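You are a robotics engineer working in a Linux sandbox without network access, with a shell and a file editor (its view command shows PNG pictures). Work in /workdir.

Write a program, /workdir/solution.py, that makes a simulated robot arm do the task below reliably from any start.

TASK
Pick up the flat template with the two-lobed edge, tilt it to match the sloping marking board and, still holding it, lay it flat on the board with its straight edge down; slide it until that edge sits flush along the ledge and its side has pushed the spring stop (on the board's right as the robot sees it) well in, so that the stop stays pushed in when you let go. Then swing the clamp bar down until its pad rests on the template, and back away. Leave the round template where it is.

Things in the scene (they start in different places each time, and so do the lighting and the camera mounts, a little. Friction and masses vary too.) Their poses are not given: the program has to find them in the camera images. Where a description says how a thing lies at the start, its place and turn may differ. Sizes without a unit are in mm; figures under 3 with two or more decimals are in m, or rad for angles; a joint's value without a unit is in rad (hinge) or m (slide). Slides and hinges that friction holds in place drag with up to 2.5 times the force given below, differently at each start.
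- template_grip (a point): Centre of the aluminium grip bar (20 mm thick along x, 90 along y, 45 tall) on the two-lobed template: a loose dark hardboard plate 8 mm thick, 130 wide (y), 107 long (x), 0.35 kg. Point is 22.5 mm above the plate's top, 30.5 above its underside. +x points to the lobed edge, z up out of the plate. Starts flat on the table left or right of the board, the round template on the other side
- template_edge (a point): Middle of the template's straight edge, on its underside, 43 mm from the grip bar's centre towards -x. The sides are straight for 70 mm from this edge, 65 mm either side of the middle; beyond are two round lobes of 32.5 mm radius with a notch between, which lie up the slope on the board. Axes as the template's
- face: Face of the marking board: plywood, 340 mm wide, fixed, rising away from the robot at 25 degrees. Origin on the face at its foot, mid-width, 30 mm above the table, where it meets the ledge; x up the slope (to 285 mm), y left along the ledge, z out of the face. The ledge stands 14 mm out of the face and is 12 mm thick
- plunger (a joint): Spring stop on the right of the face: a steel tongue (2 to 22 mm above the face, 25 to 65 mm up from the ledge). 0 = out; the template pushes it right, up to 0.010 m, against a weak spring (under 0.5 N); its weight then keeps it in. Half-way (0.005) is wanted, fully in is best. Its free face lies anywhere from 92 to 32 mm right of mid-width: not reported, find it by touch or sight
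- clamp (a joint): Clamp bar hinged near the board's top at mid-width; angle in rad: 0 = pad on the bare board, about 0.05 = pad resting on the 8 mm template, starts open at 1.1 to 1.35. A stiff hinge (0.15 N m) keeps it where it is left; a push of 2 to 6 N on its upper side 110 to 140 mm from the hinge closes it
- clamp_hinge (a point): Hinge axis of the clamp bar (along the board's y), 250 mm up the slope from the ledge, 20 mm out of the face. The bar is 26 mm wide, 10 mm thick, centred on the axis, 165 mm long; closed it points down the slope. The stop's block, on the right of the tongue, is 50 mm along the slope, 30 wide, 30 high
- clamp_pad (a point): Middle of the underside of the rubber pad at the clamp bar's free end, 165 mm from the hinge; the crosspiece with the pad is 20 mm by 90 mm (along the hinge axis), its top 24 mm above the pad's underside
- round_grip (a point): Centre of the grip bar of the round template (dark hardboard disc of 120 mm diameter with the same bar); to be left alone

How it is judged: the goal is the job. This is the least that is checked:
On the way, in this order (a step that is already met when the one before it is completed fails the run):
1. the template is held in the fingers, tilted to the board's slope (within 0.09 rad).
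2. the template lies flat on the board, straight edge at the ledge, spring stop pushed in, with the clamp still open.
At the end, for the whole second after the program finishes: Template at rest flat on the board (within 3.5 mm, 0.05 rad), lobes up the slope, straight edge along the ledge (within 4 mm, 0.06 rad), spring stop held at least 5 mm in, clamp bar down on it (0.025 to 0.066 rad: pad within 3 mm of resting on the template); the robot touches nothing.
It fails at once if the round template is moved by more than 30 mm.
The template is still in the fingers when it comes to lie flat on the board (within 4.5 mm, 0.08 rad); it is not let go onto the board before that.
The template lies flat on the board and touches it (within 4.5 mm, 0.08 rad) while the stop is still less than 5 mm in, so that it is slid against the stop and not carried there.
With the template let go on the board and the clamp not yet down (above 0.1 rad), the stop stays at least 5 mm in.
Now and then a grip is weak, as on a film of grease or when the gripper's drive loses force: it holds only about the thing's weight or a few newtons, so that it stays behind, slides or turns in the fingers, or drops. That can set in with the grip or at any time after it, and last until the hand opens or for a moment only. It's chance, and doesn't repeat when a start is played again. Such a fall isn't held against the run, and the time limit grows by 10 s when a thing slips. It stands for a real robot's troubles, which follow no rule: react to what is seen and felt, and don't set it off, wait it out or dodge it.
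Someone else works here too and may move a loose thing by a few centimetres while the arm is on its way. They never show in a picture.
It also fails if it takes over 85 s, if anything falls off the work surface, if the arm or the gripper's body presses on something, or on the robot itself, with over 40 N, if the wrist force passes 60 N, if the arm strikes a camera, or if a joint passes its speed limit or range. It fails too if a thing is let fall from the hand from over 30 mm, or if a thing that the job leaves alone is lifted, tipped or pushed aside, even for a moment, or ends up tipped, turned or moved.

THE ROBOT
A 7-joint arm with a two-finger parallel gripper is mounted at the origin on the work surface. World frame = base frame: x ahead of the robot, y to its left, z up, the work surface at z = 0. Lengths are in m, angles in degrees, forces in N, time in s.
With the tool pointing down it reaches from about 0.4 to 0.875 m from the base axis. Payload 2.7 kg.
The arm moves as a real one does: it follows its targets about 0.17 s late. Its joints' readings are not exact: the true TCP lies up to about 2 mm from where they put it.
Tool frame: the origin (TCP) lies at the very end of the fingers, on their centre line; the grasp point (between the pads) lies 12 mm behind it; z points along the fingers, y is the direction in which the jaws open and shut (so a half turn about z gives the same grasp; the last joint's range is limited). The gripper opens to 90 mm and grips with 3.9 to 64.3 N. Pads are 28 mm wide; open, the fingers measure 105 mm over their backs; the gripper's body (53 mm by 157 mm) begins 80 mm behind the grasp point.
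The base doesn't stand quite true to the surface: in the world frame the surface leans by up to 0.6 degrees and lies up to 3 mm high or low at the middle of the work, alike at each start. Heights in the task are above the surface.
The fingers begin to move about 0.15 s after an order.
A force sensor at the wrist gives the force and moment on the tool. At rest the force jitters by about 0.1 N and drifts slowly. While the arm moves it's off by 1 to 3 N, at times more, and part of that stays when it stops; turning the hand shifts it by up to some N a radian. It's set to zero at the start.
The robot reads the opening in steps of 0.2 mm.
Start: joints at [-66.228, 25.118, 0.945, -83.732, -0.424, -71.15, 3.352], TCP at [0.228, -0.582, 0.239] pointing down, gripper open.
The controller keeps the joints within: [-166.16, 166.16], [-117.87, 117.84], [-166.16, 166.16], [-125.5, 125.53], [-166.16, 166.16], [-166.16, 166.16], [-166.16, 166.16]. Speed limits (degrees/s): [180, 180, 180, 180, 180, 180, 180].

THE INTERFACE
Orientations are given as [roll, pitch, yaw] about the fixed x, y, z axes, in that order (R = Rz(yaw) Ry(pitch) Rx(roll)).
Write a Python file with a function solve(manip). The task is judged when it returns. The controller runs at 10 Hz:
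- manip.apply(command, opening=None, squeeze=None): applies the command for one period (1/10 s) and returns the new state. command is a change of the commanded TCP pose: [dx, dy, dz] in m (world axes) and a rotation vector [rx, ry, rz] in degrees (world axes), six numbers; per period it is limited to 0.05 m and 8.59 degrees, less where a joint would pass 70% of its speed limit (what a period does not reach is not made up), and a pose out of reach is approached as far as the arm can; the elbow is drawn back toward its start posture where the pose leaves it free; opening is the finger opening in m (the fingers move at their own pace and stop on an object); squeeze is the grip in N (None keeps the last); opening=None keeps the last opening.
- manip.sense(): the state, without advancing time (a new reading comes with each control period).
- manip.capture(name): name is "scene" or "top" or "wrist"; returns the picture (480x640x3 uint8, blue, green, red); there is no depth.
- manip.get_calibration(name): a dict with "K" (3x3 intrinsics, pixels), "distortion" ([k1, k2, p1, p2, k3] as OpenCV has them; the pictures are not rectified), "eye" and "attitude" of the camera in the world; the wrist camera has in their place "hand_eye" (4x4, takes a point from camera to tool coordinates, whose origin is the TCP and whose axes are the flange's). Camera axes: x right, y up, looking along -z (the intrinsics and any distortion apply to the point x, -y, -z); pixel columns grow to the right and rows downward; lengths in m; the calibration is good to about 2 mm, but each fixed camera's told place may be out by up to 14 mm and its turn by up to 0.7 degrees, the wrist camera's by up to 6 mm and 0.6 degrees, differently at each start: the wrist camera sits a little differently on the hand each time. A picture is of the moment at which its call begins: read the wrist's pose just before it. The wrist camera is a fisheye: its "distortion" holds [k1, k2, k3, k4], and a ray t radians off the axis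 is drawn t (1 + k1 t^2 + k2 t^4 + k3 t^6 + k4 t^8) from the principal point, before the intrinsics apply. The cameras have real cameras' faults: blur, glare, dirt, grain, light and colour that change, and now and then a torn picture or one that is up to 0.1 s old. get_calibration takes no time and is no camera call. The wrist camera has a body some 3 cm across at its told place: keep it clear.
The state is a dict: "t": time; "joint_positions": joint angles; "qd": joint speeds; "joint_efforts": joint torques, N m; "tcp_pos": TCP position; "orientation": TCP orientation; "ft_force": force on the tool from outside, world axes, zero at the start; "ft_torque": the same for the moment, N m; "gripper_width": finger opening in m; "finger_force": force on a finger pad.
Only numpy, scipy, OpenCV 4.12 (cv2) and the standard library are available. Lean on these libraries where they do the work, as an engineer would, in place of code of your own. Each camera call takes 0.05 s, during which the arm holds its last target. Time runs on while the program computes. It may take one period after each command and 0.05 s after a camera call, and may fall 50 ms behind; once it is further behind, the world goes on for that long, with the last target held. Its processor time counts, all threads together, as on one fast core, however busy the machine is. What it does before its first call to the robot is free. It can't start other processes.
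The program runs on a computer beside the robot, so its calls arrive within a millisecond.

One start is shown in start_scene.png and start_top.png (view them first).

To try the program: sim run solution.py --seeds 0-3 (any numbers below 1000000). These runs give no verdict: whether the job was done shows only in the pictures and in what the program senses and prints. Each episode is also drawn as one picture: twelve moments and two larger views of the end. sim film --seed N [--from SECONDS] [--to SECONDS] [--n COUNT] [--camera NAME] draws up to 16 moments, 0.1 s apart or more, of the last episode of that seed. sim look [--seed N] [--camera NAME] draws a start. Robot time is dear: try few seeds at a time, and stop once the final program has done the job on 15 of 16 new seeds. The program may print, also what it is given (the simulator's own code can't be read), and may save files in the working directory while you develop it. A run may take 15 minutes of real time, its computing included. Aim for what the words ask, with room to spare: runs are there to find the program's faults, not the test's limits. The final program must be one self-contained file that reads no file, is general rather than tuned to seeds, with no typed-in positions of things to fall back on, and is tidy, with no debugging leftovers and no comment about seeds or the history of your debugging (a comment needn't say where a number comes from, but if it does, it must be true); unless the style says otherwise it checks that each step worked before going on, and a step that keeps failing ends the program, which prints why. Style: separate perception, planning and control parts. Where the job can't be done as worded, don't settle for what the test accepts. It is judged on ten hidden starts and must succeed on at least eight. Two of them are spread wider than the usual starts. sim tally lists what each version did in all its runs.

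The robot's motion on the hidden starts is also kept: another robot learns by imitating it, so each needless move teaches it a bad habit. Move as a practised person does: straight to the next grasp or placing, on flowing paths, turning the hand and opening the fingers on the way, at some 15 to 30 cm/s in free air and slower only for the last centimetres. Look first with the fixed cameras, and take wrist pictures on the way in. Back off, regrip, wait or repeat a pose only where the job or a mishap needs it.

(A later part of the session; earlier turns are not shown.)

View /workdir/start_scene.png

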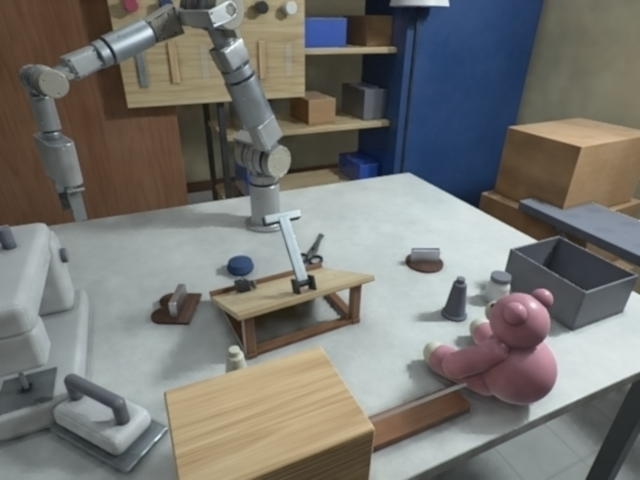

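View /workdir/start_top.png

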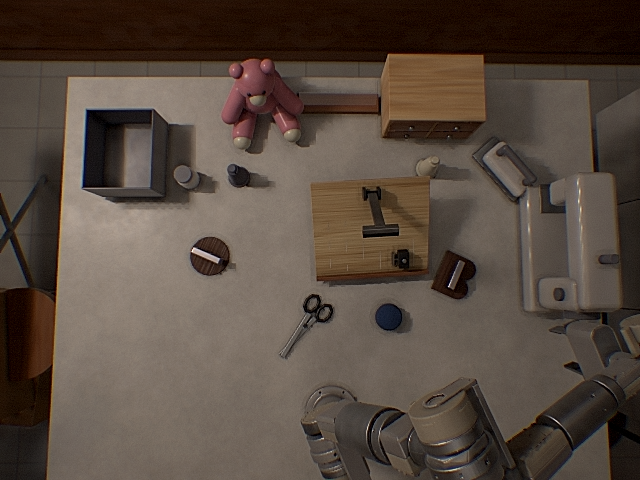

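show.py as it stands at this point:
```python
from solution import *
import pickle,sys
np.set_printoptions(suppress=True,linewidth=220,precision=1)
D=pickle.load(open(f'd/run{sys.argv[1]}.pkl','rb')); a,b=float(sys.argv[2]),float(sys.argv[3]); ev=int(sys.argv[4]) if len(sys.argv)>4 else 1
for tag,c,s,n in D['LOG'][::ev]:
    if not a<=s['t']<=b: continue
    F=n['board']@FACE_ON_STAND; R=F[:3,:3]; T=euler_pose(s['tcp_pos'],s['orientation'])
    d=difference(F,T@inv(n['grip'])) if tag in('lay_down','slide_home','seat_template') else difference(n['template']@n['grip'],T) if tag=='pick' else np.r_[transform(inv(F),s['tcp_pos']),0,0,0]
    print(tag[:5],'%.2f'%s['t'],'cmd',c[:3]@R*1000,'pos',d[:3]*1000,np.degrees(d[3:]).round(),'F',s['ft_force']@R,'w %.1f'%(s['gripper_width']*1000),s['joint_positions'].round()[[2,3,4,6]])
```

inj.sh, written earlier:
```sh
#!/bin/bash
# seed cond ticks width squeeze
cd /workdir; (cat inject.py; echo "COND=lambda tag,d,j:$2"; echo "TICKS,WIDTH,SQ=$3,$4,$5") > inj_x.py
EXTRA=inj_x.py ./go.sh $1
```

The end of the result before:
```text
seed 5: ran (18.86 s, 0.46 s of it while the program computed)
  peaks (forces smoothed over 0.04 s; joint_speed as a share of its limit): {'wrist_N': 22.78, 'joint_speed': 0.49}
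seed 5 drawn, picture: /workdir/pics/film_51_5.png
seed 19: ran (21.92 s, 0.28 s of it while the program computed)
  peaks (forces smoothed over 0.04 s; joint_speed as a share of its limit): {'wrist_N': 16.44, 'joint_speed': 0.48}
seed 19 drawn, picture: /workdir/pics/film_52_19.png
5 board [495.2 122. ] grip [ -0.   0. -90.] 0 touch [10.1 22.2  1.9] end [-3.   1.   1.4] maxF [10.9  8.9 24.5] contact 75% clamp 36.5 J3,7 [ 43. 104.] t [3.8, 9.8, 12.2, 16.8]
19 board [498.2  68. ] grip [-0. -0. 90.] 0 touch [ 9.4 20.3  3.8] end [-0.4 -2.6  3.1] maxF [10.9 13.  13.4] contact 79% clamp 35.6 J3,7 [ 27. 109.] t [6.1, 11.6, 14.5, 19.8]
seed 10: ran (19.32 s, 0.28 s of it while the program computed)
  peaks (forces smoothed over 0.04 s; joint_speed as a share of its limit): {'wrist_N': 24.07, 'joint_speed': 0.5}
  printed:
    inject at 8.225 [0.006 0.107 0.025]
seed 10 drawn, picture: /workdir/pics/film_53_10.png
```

```bash
cd /workdir && python3 show.py 10 8 10.5 | cut -c1-110
```

View /workdir/pics/film_53_10.png

```text
lay_d 8.07 cmd [ -0.1 -17.1   0.1] pos [  5.9 132.2  25. ] [-0. -0.  0.] F [-0.6  1.  -3.8] w 19.9 [ -19. -123
lay_d 8.22 cmd [ -0.1 -16.8   0. ] pos [  5.5 106.8  25.4] [-0. -0.  0.] F [-2.2  0.4 -3. ] w 19.9 [ -19. -124
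lay_d 8.32 cmd [ -0.2 -16.7   0.1] pos [ 5.5 94.5 25.4] [-0. -0.  0.] F [-1.   0.7 -2.9] w 19.9 [ -19. -124.  
lay_d 8.43 cmd [ -0.2 -16.7   0.1] pos [ 4.6 82.3 25.3] [-0.  0.  0.] F [-0.4  0.5 -2.8] w 21.7 [ -19. -125.  
lay_d 8.57 cmd [ -0.  -16.7   0. ] pos [ 3.1 61.1 25.7] [-0.  0.  1.] F [-0.8  1.6 -0.8] w 22.9 [ -20. -125.  
lay_d 8.68 cmd [  0.7 -14.8  -1. ] pos [ 3.7 48.8 25.8] [0. 0. 1.] F [-0.9  1.6 -0.6] w 23.0 [ -20. -125.   -4
lay_d 8.78 cmd [  1.7 -11.5  -2.4] pos [ 4.3 33.7 25.4] [-0. -0.  0.] F [-1.6  1.1 -4.7] w 20.7 [ -20. -125.  
lay_d 8.93 cmd [ 1.9 -7.7 -3.1] pos [ 5.4 11.  24. ] [-1. -0. -0.] F [-2.   2.   0.7] w 20.5 [ -20. -125.    2
lay_d 9.03 cmd [ 1.8 -3.8 -3.5] pos [ 6.4  3.8 22. ] [-1. -0. -0.] F [-1.2  1.3 -0.5] w 20.4 [ -19. -125.    3
lay_d 9.12 cmd [ 1.2 -2.  -3.1] pos [ 7.6 -1.5 19.6] [-0. -0. -0.] F [-1.6  1.  -0.9] w 20.0 [ -18. -125.    3
lay_d 9.28 cmd [ 0.2 -1.5 -0.3] pos [ 8.6 -3.6  9.6] [-0. -0. -0.] F [-4.7  2.8 22.6] w 19.9 [ -16. -125.    4
slide 9.38 cmd [-0.7 -1.   0.8] pos [ 8.6 -3.9  8.9] [-0. -0. -0.] F [-5.1  5.4 21.7] w 19.9 [ -16. -125.    4
slide 9.47 cmd [-0.6 -1.   0.4] pos [ 8.6 -4.   8.7] [ 0. -0. -0.] F [-4.1  6.9 20.7] w 20.0 [ -16. -125.    4
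slide 9.57 cmd [-0.6 -1.   0.4] pos [ 8.6 -4.   8.6] [ 0. -0. -0.] F [-2.2  0.9 22.6] w 20.0 [ -16. -125.    5
slide 9.68 cmd [-0.5 -1.   0.4] pos [ 8.6 -4.   8.5] [ 0. -0.  0.] F [-0.2 -1.1 20.9] w 20.0 [ -16. -125.    5
slide 9.78 cmd [-0.5 -1.   0.4] pos [ 8.6 -4.   8.4] [ 0. -0.  0.] F [ 1.3  2.5 17.3] w 20.0 [ -16. -125.    6
slide 9.88 cmd [-0.5 -1.   0.4] pos [ 8.4 -4.3  8.4] [ 0. -0.  0.] F [ 2.2  4.6 12.8] w 19.9 [ -16. -125.    6
slide 9.97 cmd [-0.5 -1.   0.3] pos [ 7.9 -5.1  8.5] [ 0. -0.  0.] F [0.4 3.3 5. ] w 19.9 [ -16. -125.    7.  
slide 10.07 cmd [-1.1 -2.5  0.1] pos [ 7.3 -6.7  8.6] [ 0. -0.  0.] F [-1.3  0.6 -3.6] w 19.9 [ -16. -125.    
slide 10.18 cmd [-0.9 -2.5 -0.2] pos [ 6.8 -9.   8.9] [ 0. -0.  0.] F [-1.1  0.7 -3.7] w 19.9 [ -17. -125.    
slide 10.28 cmd [-0.9 -2.5 -0.2] pos [  6.3 -11.8   9. ] [ 0. -0.  0.] F [-0.8  0.5 -3. ] w 19.9 [ -17. -125. 
slide 10.38 cmd [-0.9 -2.2 -0.2] pos [  5.  -14.8   8.6] [ 0. -0.  0.] F [-0.2  0.6 -3.5] w 19.9 [ -17. -125. 
slide 10.47 cmd [-0.9 -1.7 -0.2] pos [  4.5 -16.2   8.5] [ 0. -0.  0.] F [ 1.3  5.9 13.3] w 19.9 [ -17. -125.
```

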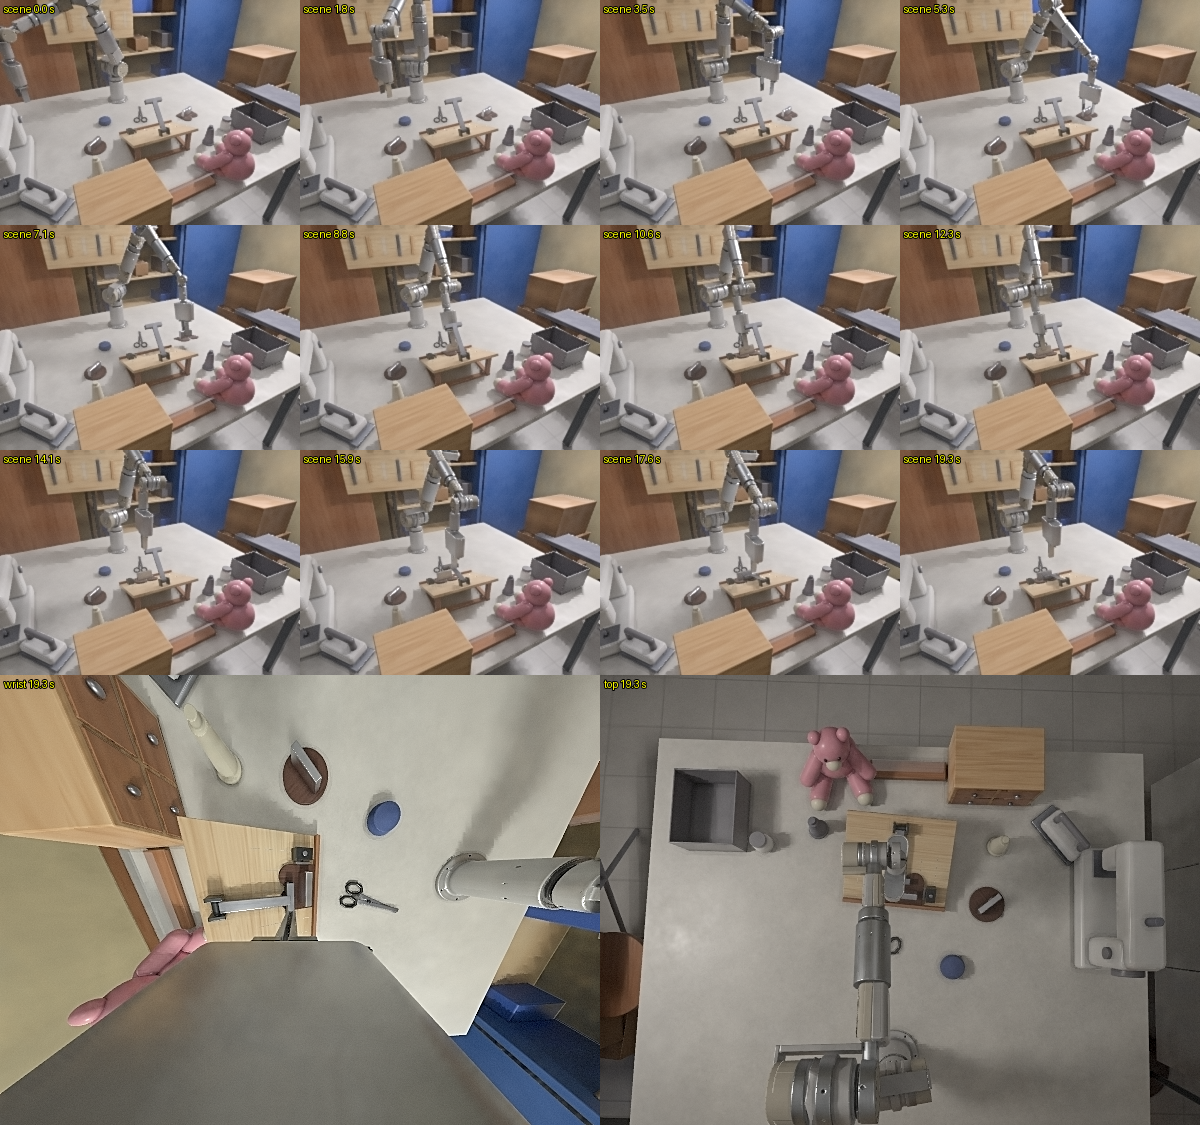

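```bash
cd /workdir && ./inj.sh 10 "tag=='lay_down' and abs(d[1])<0.17" 9 0.024 None; ./inj.sh 2 "tag=='lay_down' and j.arm.tool[2,3]>0.07" 8 0.024 None;  ./inj.sh 8 "tag=='lay_down' and d[1]>j.scene.home_y-0.07" 8 0.024 None; ./inj.sh 3 "tag=='slide_home'" 25 0.0215 None
```

```text
seed 10: ran (18.22 s, 0.42 s of it while the program computed)
  peaks (forces smoothed over 0.04 s; joint_speed as a share of its limit): {'wrist_N': 25.59, 'joint_speed': 0.37}
  printed:
    inject at 7.8583 [0.004 0.16  0.026]
    13.7 s: the template did not come to rest against the ledge and the stop
    15.4 s: the template did not come to rest against the ledge and the stop
    16.9 s: the template did not come to rest against the ledge and the stop
    Stopped: could not slide the template home in 3 tries
seed 10 drawn, picture: /workdir/pics/film_54_10.png
seed 2: ran (28.99 s, 0.69 s of it while the program computed)
  peaks (forces smoothed over 0.04 s; joint_speed as a share of its limit): {'wrist_N': 22.0, 'joint_speed': 0.38}; upsets: ['template was moved 19 mm at 1.6 s']
  printed:
    inject at 4.3917 [ 0.07  -0.251 -0.001]
    6.0 s: the template slipped out of the fingers
seed 2 drawn, picture: /workdir/pics/film_55_2.png
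seed 8: ran (14.24 s, 2.94 s of it while the program computed)
  peaks (forces smoothed over 0.04 s; joint_speed as a share of its limit): {'wrist_N': 5.43, 'joint_speed': 0.37}; upsets: ['template was moved 16 mm at 1.5 s']
  printed:
    inject at 6.2833 [-0.009 -0.078  0.077]
    7.7 s: the template slipped out of the fingers
    Stopped: the template is not to be seen lying with its grip bar up
seed 8 drawn, picture: /workdir/pics/film_56_8.png
seed 3: ran (23.15 s, 0.25 s of it while the program computed)
  peaks (forces smoothed over 0.04 s; joint_speed as a share of its limit): {'wrist_N': 16.07, 'joint_speed': 0.43}; upsets: ['template was moved 25 mm at 1.2 s']
  printed:
    inject at 10.8 [ 0.01   0.009 -0.001]
    12.9 s: the fingers slid along the grip bar
seed 3 drawn, picture: /workdir/pics/film_57_3.png
```

View /workdir/pics/film_54_10.png

View /workdir/pics/film_56_8.png

```bash
cd /workdir && python3 show.py 10 7.8 14.5 | cut -c1-100; python3 vis.py 10:8,8.4,8.7,9,9.4,9.8,10.5,13
```

View /workdir/d/a.png

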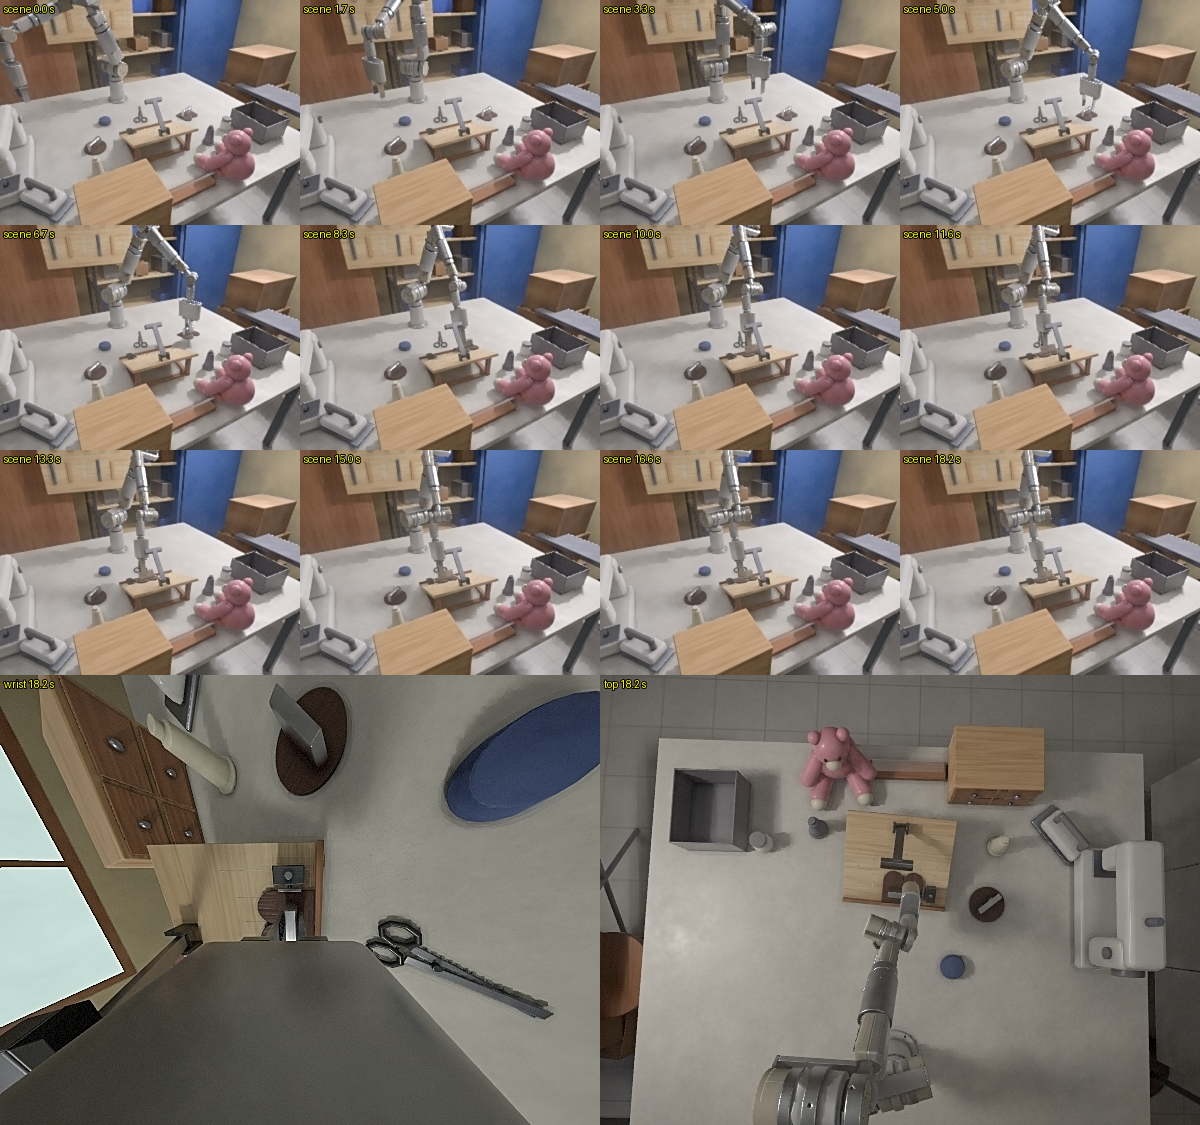

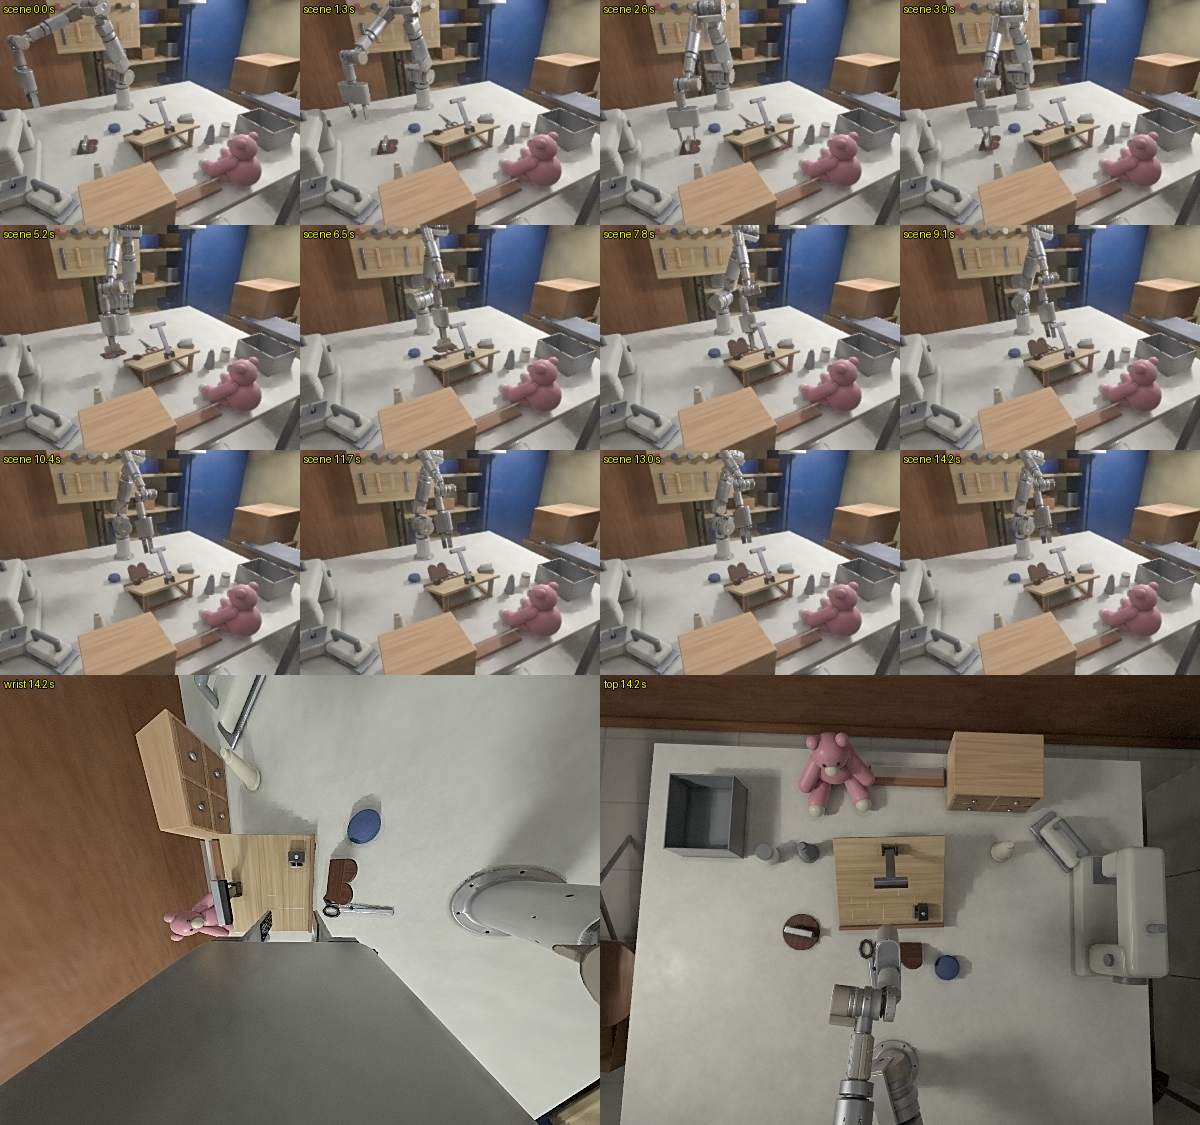

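```text
lay_d 7.86 cmd [ -0.  -18.3   0. ] pos [  4.2 163.8  25.8] [-0. -0.  1.] F [-0.7  0.4 -3.2] w 19.9 [
lay_d 8.01 cmd [  0.  -17.4  -0. ] pos [  4.  134.8  26. ] [-0. -0.  0.] F [-1.6 -0.3 -4. ] w 19.9 [
lay_d 8.11 cmd [  0.  -16.2  -0. ] pos [  4.9 120.8  26.1] [-0. -0.  0.] F [-0.8  1.5 -0.6] w 22.0 [
lay_d 8.21 cmd [  0.  -16.2  -0. ] pos [  5.1 105.9  26.2] [-0. -0.  0.] F [0.2 0.  0.3] w 23.7 [ -1
lay_d 8.36 cmd [  0.2 -17.4  -0.1] pos [ 3.8 91.1 26.6] [-0. -0.  0.] F [-1.3  2.4  1.3] w 24.0 [ -2
lay_d 8.46 cmd [  0.1 -18.3  -0.1] pos [ 4.2 78.7 26.5] [ 0. -0.  0.] F [-0.6  2.5  0.3] w 24.0 [ -2
lay_d 8.56 cmd [  0.3 -17.8  -0.3] pos [ 4.4 62.3 26.4] [ 0. -0.  0.] F [-1.   2.2  1. ] w 24.0 [ -2
lay_d 8.82 cmd [  1.6 -14.4   0.1] pos [ 4.  31.9 18.9] [-0. -0.  0.] F [-1.1  3.1 -0.5] w 24.0 [ -2
lay_d 8.92 cmd [ 2.  -9.5 -0.9] pos [ 5.4 20.2 19.2] [-0. -0. -0.] F [-2.6  1.1 -1.7] w 24.0 [ -21. 
lay_d 9.07 cmd [ 1.9 -5.1 -1.2] pos [ 8.2  8.4 19. ] [ 9. -0. -0.] F [-0.8  0.1 -1.1] w 24.0 [ -20. 
lay_d 9.17 cmd [ 1.7 -1.6 -1.5] pos [ 8.2  4.9 18.3] [ 9. -0. -0.] F [ 0.   0.4 -1.7] w 24.0 [ -19. 
lay_d 9.27 cmd [ 0.5 -1.2 -2.4] pos [ 7.3  5.5 17.7] [ 9.  0. -1.] F [-1.7  0.6 -2.3] w 21.9 [ -20. 
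lay_d 9.42 cmd [-0.1  1.7 -2. ] pos [ 8.4 -6.4 13.8] [ 8.  0. -2.] F [-1.5  0.6 -0.4] w 20.0 [ -22. 
lay_d 9.52 cmd [-0.   1.5 -1.7] pos [ 7.9 -6.7 11.9] [ 7.  0. -2.] F [-2.7 -0.   1. ] w 19.9 [ -25. 
lay_d 9.62 cmd [-0.   1.9 -1.3] pos [ 7.5 -7.5 10.7] [ 5.  0. -2.] F [-4.5 -0.7 22.4] w 20.0 [ -28. 
slide 9.72 cmd [-0.7 -1.   0.8] pos [ 7.6 -8.4  9.6] [ 3.  0. -1.] F [-3.  -2.5 21.1] w 20.0 [ -31. 
slide 9.82 cmd [-0.7 -1.   0.4] pos [ 7.7 -9.   9.2] [ 3.  0. -1.] F [-1.4 -3.7 14.3] w 20.0 [ -32. 
slide 9.92 cmd [-0.6 -1.   0.3] pos [ 7.6 -8.8  9.2] [ 2.  0. -1.] F [ 0.2 -1.8  4.3] w 20.0 [ -33. 
slide 10.02 cmd [-1.4 -2.5  0. ] pos [ 7.5 -8.6  9.3] [ 2.  0. -1.] F [-1.2  0.1  2.8] w 20.0 [ -33.
slide 10.12 cmd [-1.1 -2.5 -0. ] pos [ 7.6 -8.7  9.2] [ 2.  0. -1.] F [-2.8  0.2  6.6] w 20.0 [ -33.
slide 10.22 cmd [-0.9 -2.5  0.1] pos [ 7.8 -8.9  9.1] [ 2.  0. -1.] F [-3.9  4.6 19.1] w 20.0 [ -33.
slide 10.32 cmd [-0.4 -0.9  0.4] pos [  8.3 -10.    8.9] [ 2.  0. -0.] F [-3.2  8.9 22.5] w 19.9 [ -
slide 10.42 cmd [-0.4 -0.9  0.4] pos [  8.5 -11.    8.7] [ 2. -0. -0.] F [-2.   9.7 22.7] w 19.9 [ -
slide 10.52 cmd [-0.4 -0.9  0.4] pos [  8.6 -11.8   8.5] [ 2. -0. -0.] F [-1.   9.6 22.7] w 19.9 [ -
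slide 10.62 cmd [-0.4 -0.9  0.4] pos [  8.5 -12.7   8.5] [ 2. -0.  0.] F [ 0.5  6.9 15.4] w 19.9 [ -
slide 10.72 cmd [-0.4 -0.9  0.3] pos [  8.  -14.    8.5] [ 2. -0.  0.] F [ 1.3  4.7 10.8] w 19.9 [ -
slide 10.82 cmd [-1.  -2.1  0.2] pos [  6.9 -15.5   8.6] [2. 0. 0.] F [1.3 3.1 7.6] w 19.9 [ -33. -1
slide 10.92 cmd [-0.9 -1.6  0.1] pos [  5.5 -17.3   8.7] [2. 0. 0.] F [0.5 2.9 5. ] w 19.9 [ -33. -1
slide 11.02 cmd [-0.9 -1.3  0. ] pos [  4.2 -19.2   8.7] [2. 0. 0.] F [0.6 2.7 2.5] w 19.9 [ -33. -1
slide 11.12 cmd [-0.9 -1.1 -0. ] pos [  1.7 -21.8   9.1] [ 2.  0. -0.] F [0.3 1.6 0.6] w 19.9 [ -33.
slide 11.22 cmd [-0.9 -0.9 -0.1] pos [ -1.3 -25.4   9.7] [ 2.  0. -0.] F [-1.   0.9 -2.3] w 19.9 [ -
slide 11.32 cmd [-0.9 -0.9 -0.2] pos [ -2.  -27.4   9.9] [ 2.  0. -0.] F [ 0.7  0.6 -3.8] w 19.9 [ -
slide 11.42 cmd [-0.9 -0.9 -0.2] pos [ -2.  -28.4  10. ] [ 2.  0. -1.] F [ 1.2  1.1 -3.8] w 19.9 [ -
slide 11.52 cmd [-0.9 -0.9 -0.2] pos [ -2.  -29.1  10.1] [ 2.  0. -1.] F [ 2.5  1.2 -3.8] w 19.9 [ -
slide 11.62 cmd [ 1.2 -0.9 -0.2] pos [ -2.1 -29.8  10. ] [ 2. -0. -1.] F [ 4.   1.4 -3.8] w 19.9 [ -
slide 11.72 cmd [ 0.2 -0.9 -0.2] pos [ -2.1 -31.1  10. ] [ 2. -0. -1.] F [ 4.1  2.  -3.8] w 19.9 [ -
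slide 11.82 cmd [ 0.2 -0.9 -0.2] pos [ -2.  -33.1  10. ] [ 2. -0. -1.] F [ 4.   2.1 -4.2] w 19.9 [ -
slide 11.92 cmd [ 0.2 -0.9 -0.2] pos [ -2.  -35.2  10.1] [ 2. -0. -1.] F [ 3.4  1.6 -3.8] w 19.9 [ -
slide 12.07 cmd [ 0.1 -0.9 -0.2] pos [ -2.  -37.9  10.1] [ 2.  0. -1.] F [ 4.9  1.9 -3.9] w 19.9 [ -
slide 12.17 cmd [ 0.2 -0.9 -0.2] pos [ -2.  -38.    9.9] [ 2.  0. -1.] F [ 5.5  1.7 -2.6] w 19.9 [ -
slide 12.27 cmd [ 0.2 -0.9 -0.2] pos [ -2.  -38.3   9.6] [ 2.  0. -1.] F [ 4.5  1.2 -2.8] w 19.9 [ -
slide 12.42 cmd [ 0.2 -0.9 -0.2] pos [ -2.1 -38.5   9.1] [ 2.  0. -1.] F [4.5 0.5 0.6] w 19.9 [ -33.
slide 12.52 cmd [ 0.2 -0.9 -0.1] pos [ -2.1 -38.7   8.9] [ 2.  0. -1.] F [4.1 0.9 2. ] w 19.9 [ -33.
slide 12.62 cmd [ 0.2 -0.9 -0.1] pos [ -2.1 -38.7   8.8] [ 2.  0. -1.] F [ 1.2  3.9 10.3] w 19.9 [ -
slide 12.77 cmd [-0.  -0.9  0.2] pos [ -2.1 -38.9   8.8] [ 2.  0. -1.] F [ 1.4  5.7 12.2] w 19.9 [ -
slide 12.87 cmd [-0.  -0.4  0.2] pos [ -2.2 -39.4   8.8] [ 2.  0. -1.] F [2.  5.1 9. ] w 19.9 [ -32.
slide 12.97 cmd [ 0.  -0.9  0.1] pos [ -2.2 -40.1   8.8] [ 2.  0. -1.] F [2.9 3.9 4.3] w 19.9 [ -32.
slide 13.12 cmd [ 0.1 -0.9  0. ] pos [ -2.3 -41.3   8.9] [ 2.  0. -1.] F [2.7 3.7 3.1] w 19.9 [ -32.
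slide 13.22 cmd [ 0.1 -0.9 -0. ] pos [ -2.3 -42.2   8.9] [ 2.  0. -1.] F [2.3 3.9 4.3] w 19.9 [ -32.
slide 13.32 cmd [ 0.1 -0.9  0. ] pos [ -2.2 -43.1   8.9] [ 2.  0. -1.] F [1.9 4.1 5.9] w 19.9 [ -32.
slide 13.47 cmd [ 0.  -0.9  0.1] pos [ -2.2 -44.4   8.9] [ 2.  0. -1.] F [1.9 3.9 5.2] w 19.9 [ -32.
slide 13.57 cmd [ 0.  -0.9  0. ] pos [ -2.2 -45.1   8.9] [ 2.  0. -1.] F [1.8 4.1 4.8] w 19.9 [ -32.
slide 13.67 cmd [ 0.  -0.9  0. ] pos [ -2.2 -45.9   8.9] [ 2.  0. -1.] F [1.7 4.  4.3] w 19.9 [ -32.
slide 13.82 cmd [0. 0. 0.] pos [ -2.2 -47.1   8.9] [ 2.  0. -1.] F [1.7 3.6 4.1] w 19.9 [ -32. -125.
slide 13.92 cmd [0. 0. 0.] pos [ -2.8 -47.8   8.9] [ 2.  0. -1.] F [ 1.3  0.8 -0.6] w 22.5 [ -32. -1
slide 14.02 cmd [0. 0. 0.] pos [ -3.5 -48.4   8.9] [ 2.  0. -1.] F [ 0.6  0.4 -0.9] w 32.9 [ -32. -1
slide 14.12 cmd [-0.5 -0.3 -1.9] pos [ -3.6 -48.   16.9] [-8.  0. -1.] F [ 0.4  0.6 -0.6] w 43.4 [ -
slide 14.22 cmd [-0.5 -0.4 -2. ] pos [ -3.9 -47.7  15.5] [-7.  1. -1.] F [ 0.4  0.5 -1. ] w 45.8 [ -
slide 14.32 cmd [-0.5 -0.4 -2. ] pos [ -4.9 -47.1  13.6] [-5.  1. -1.] F [ 0.4  1.5 -0.4] w 45.9 [ -
slide 14.42 cmd [-0.3 -0.3 -1.9] pos [ -5.5 -46.9  11.7] [-3.  1. -1.] F [-0.5  0.4 -0.4] w 45.9 [ -
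```

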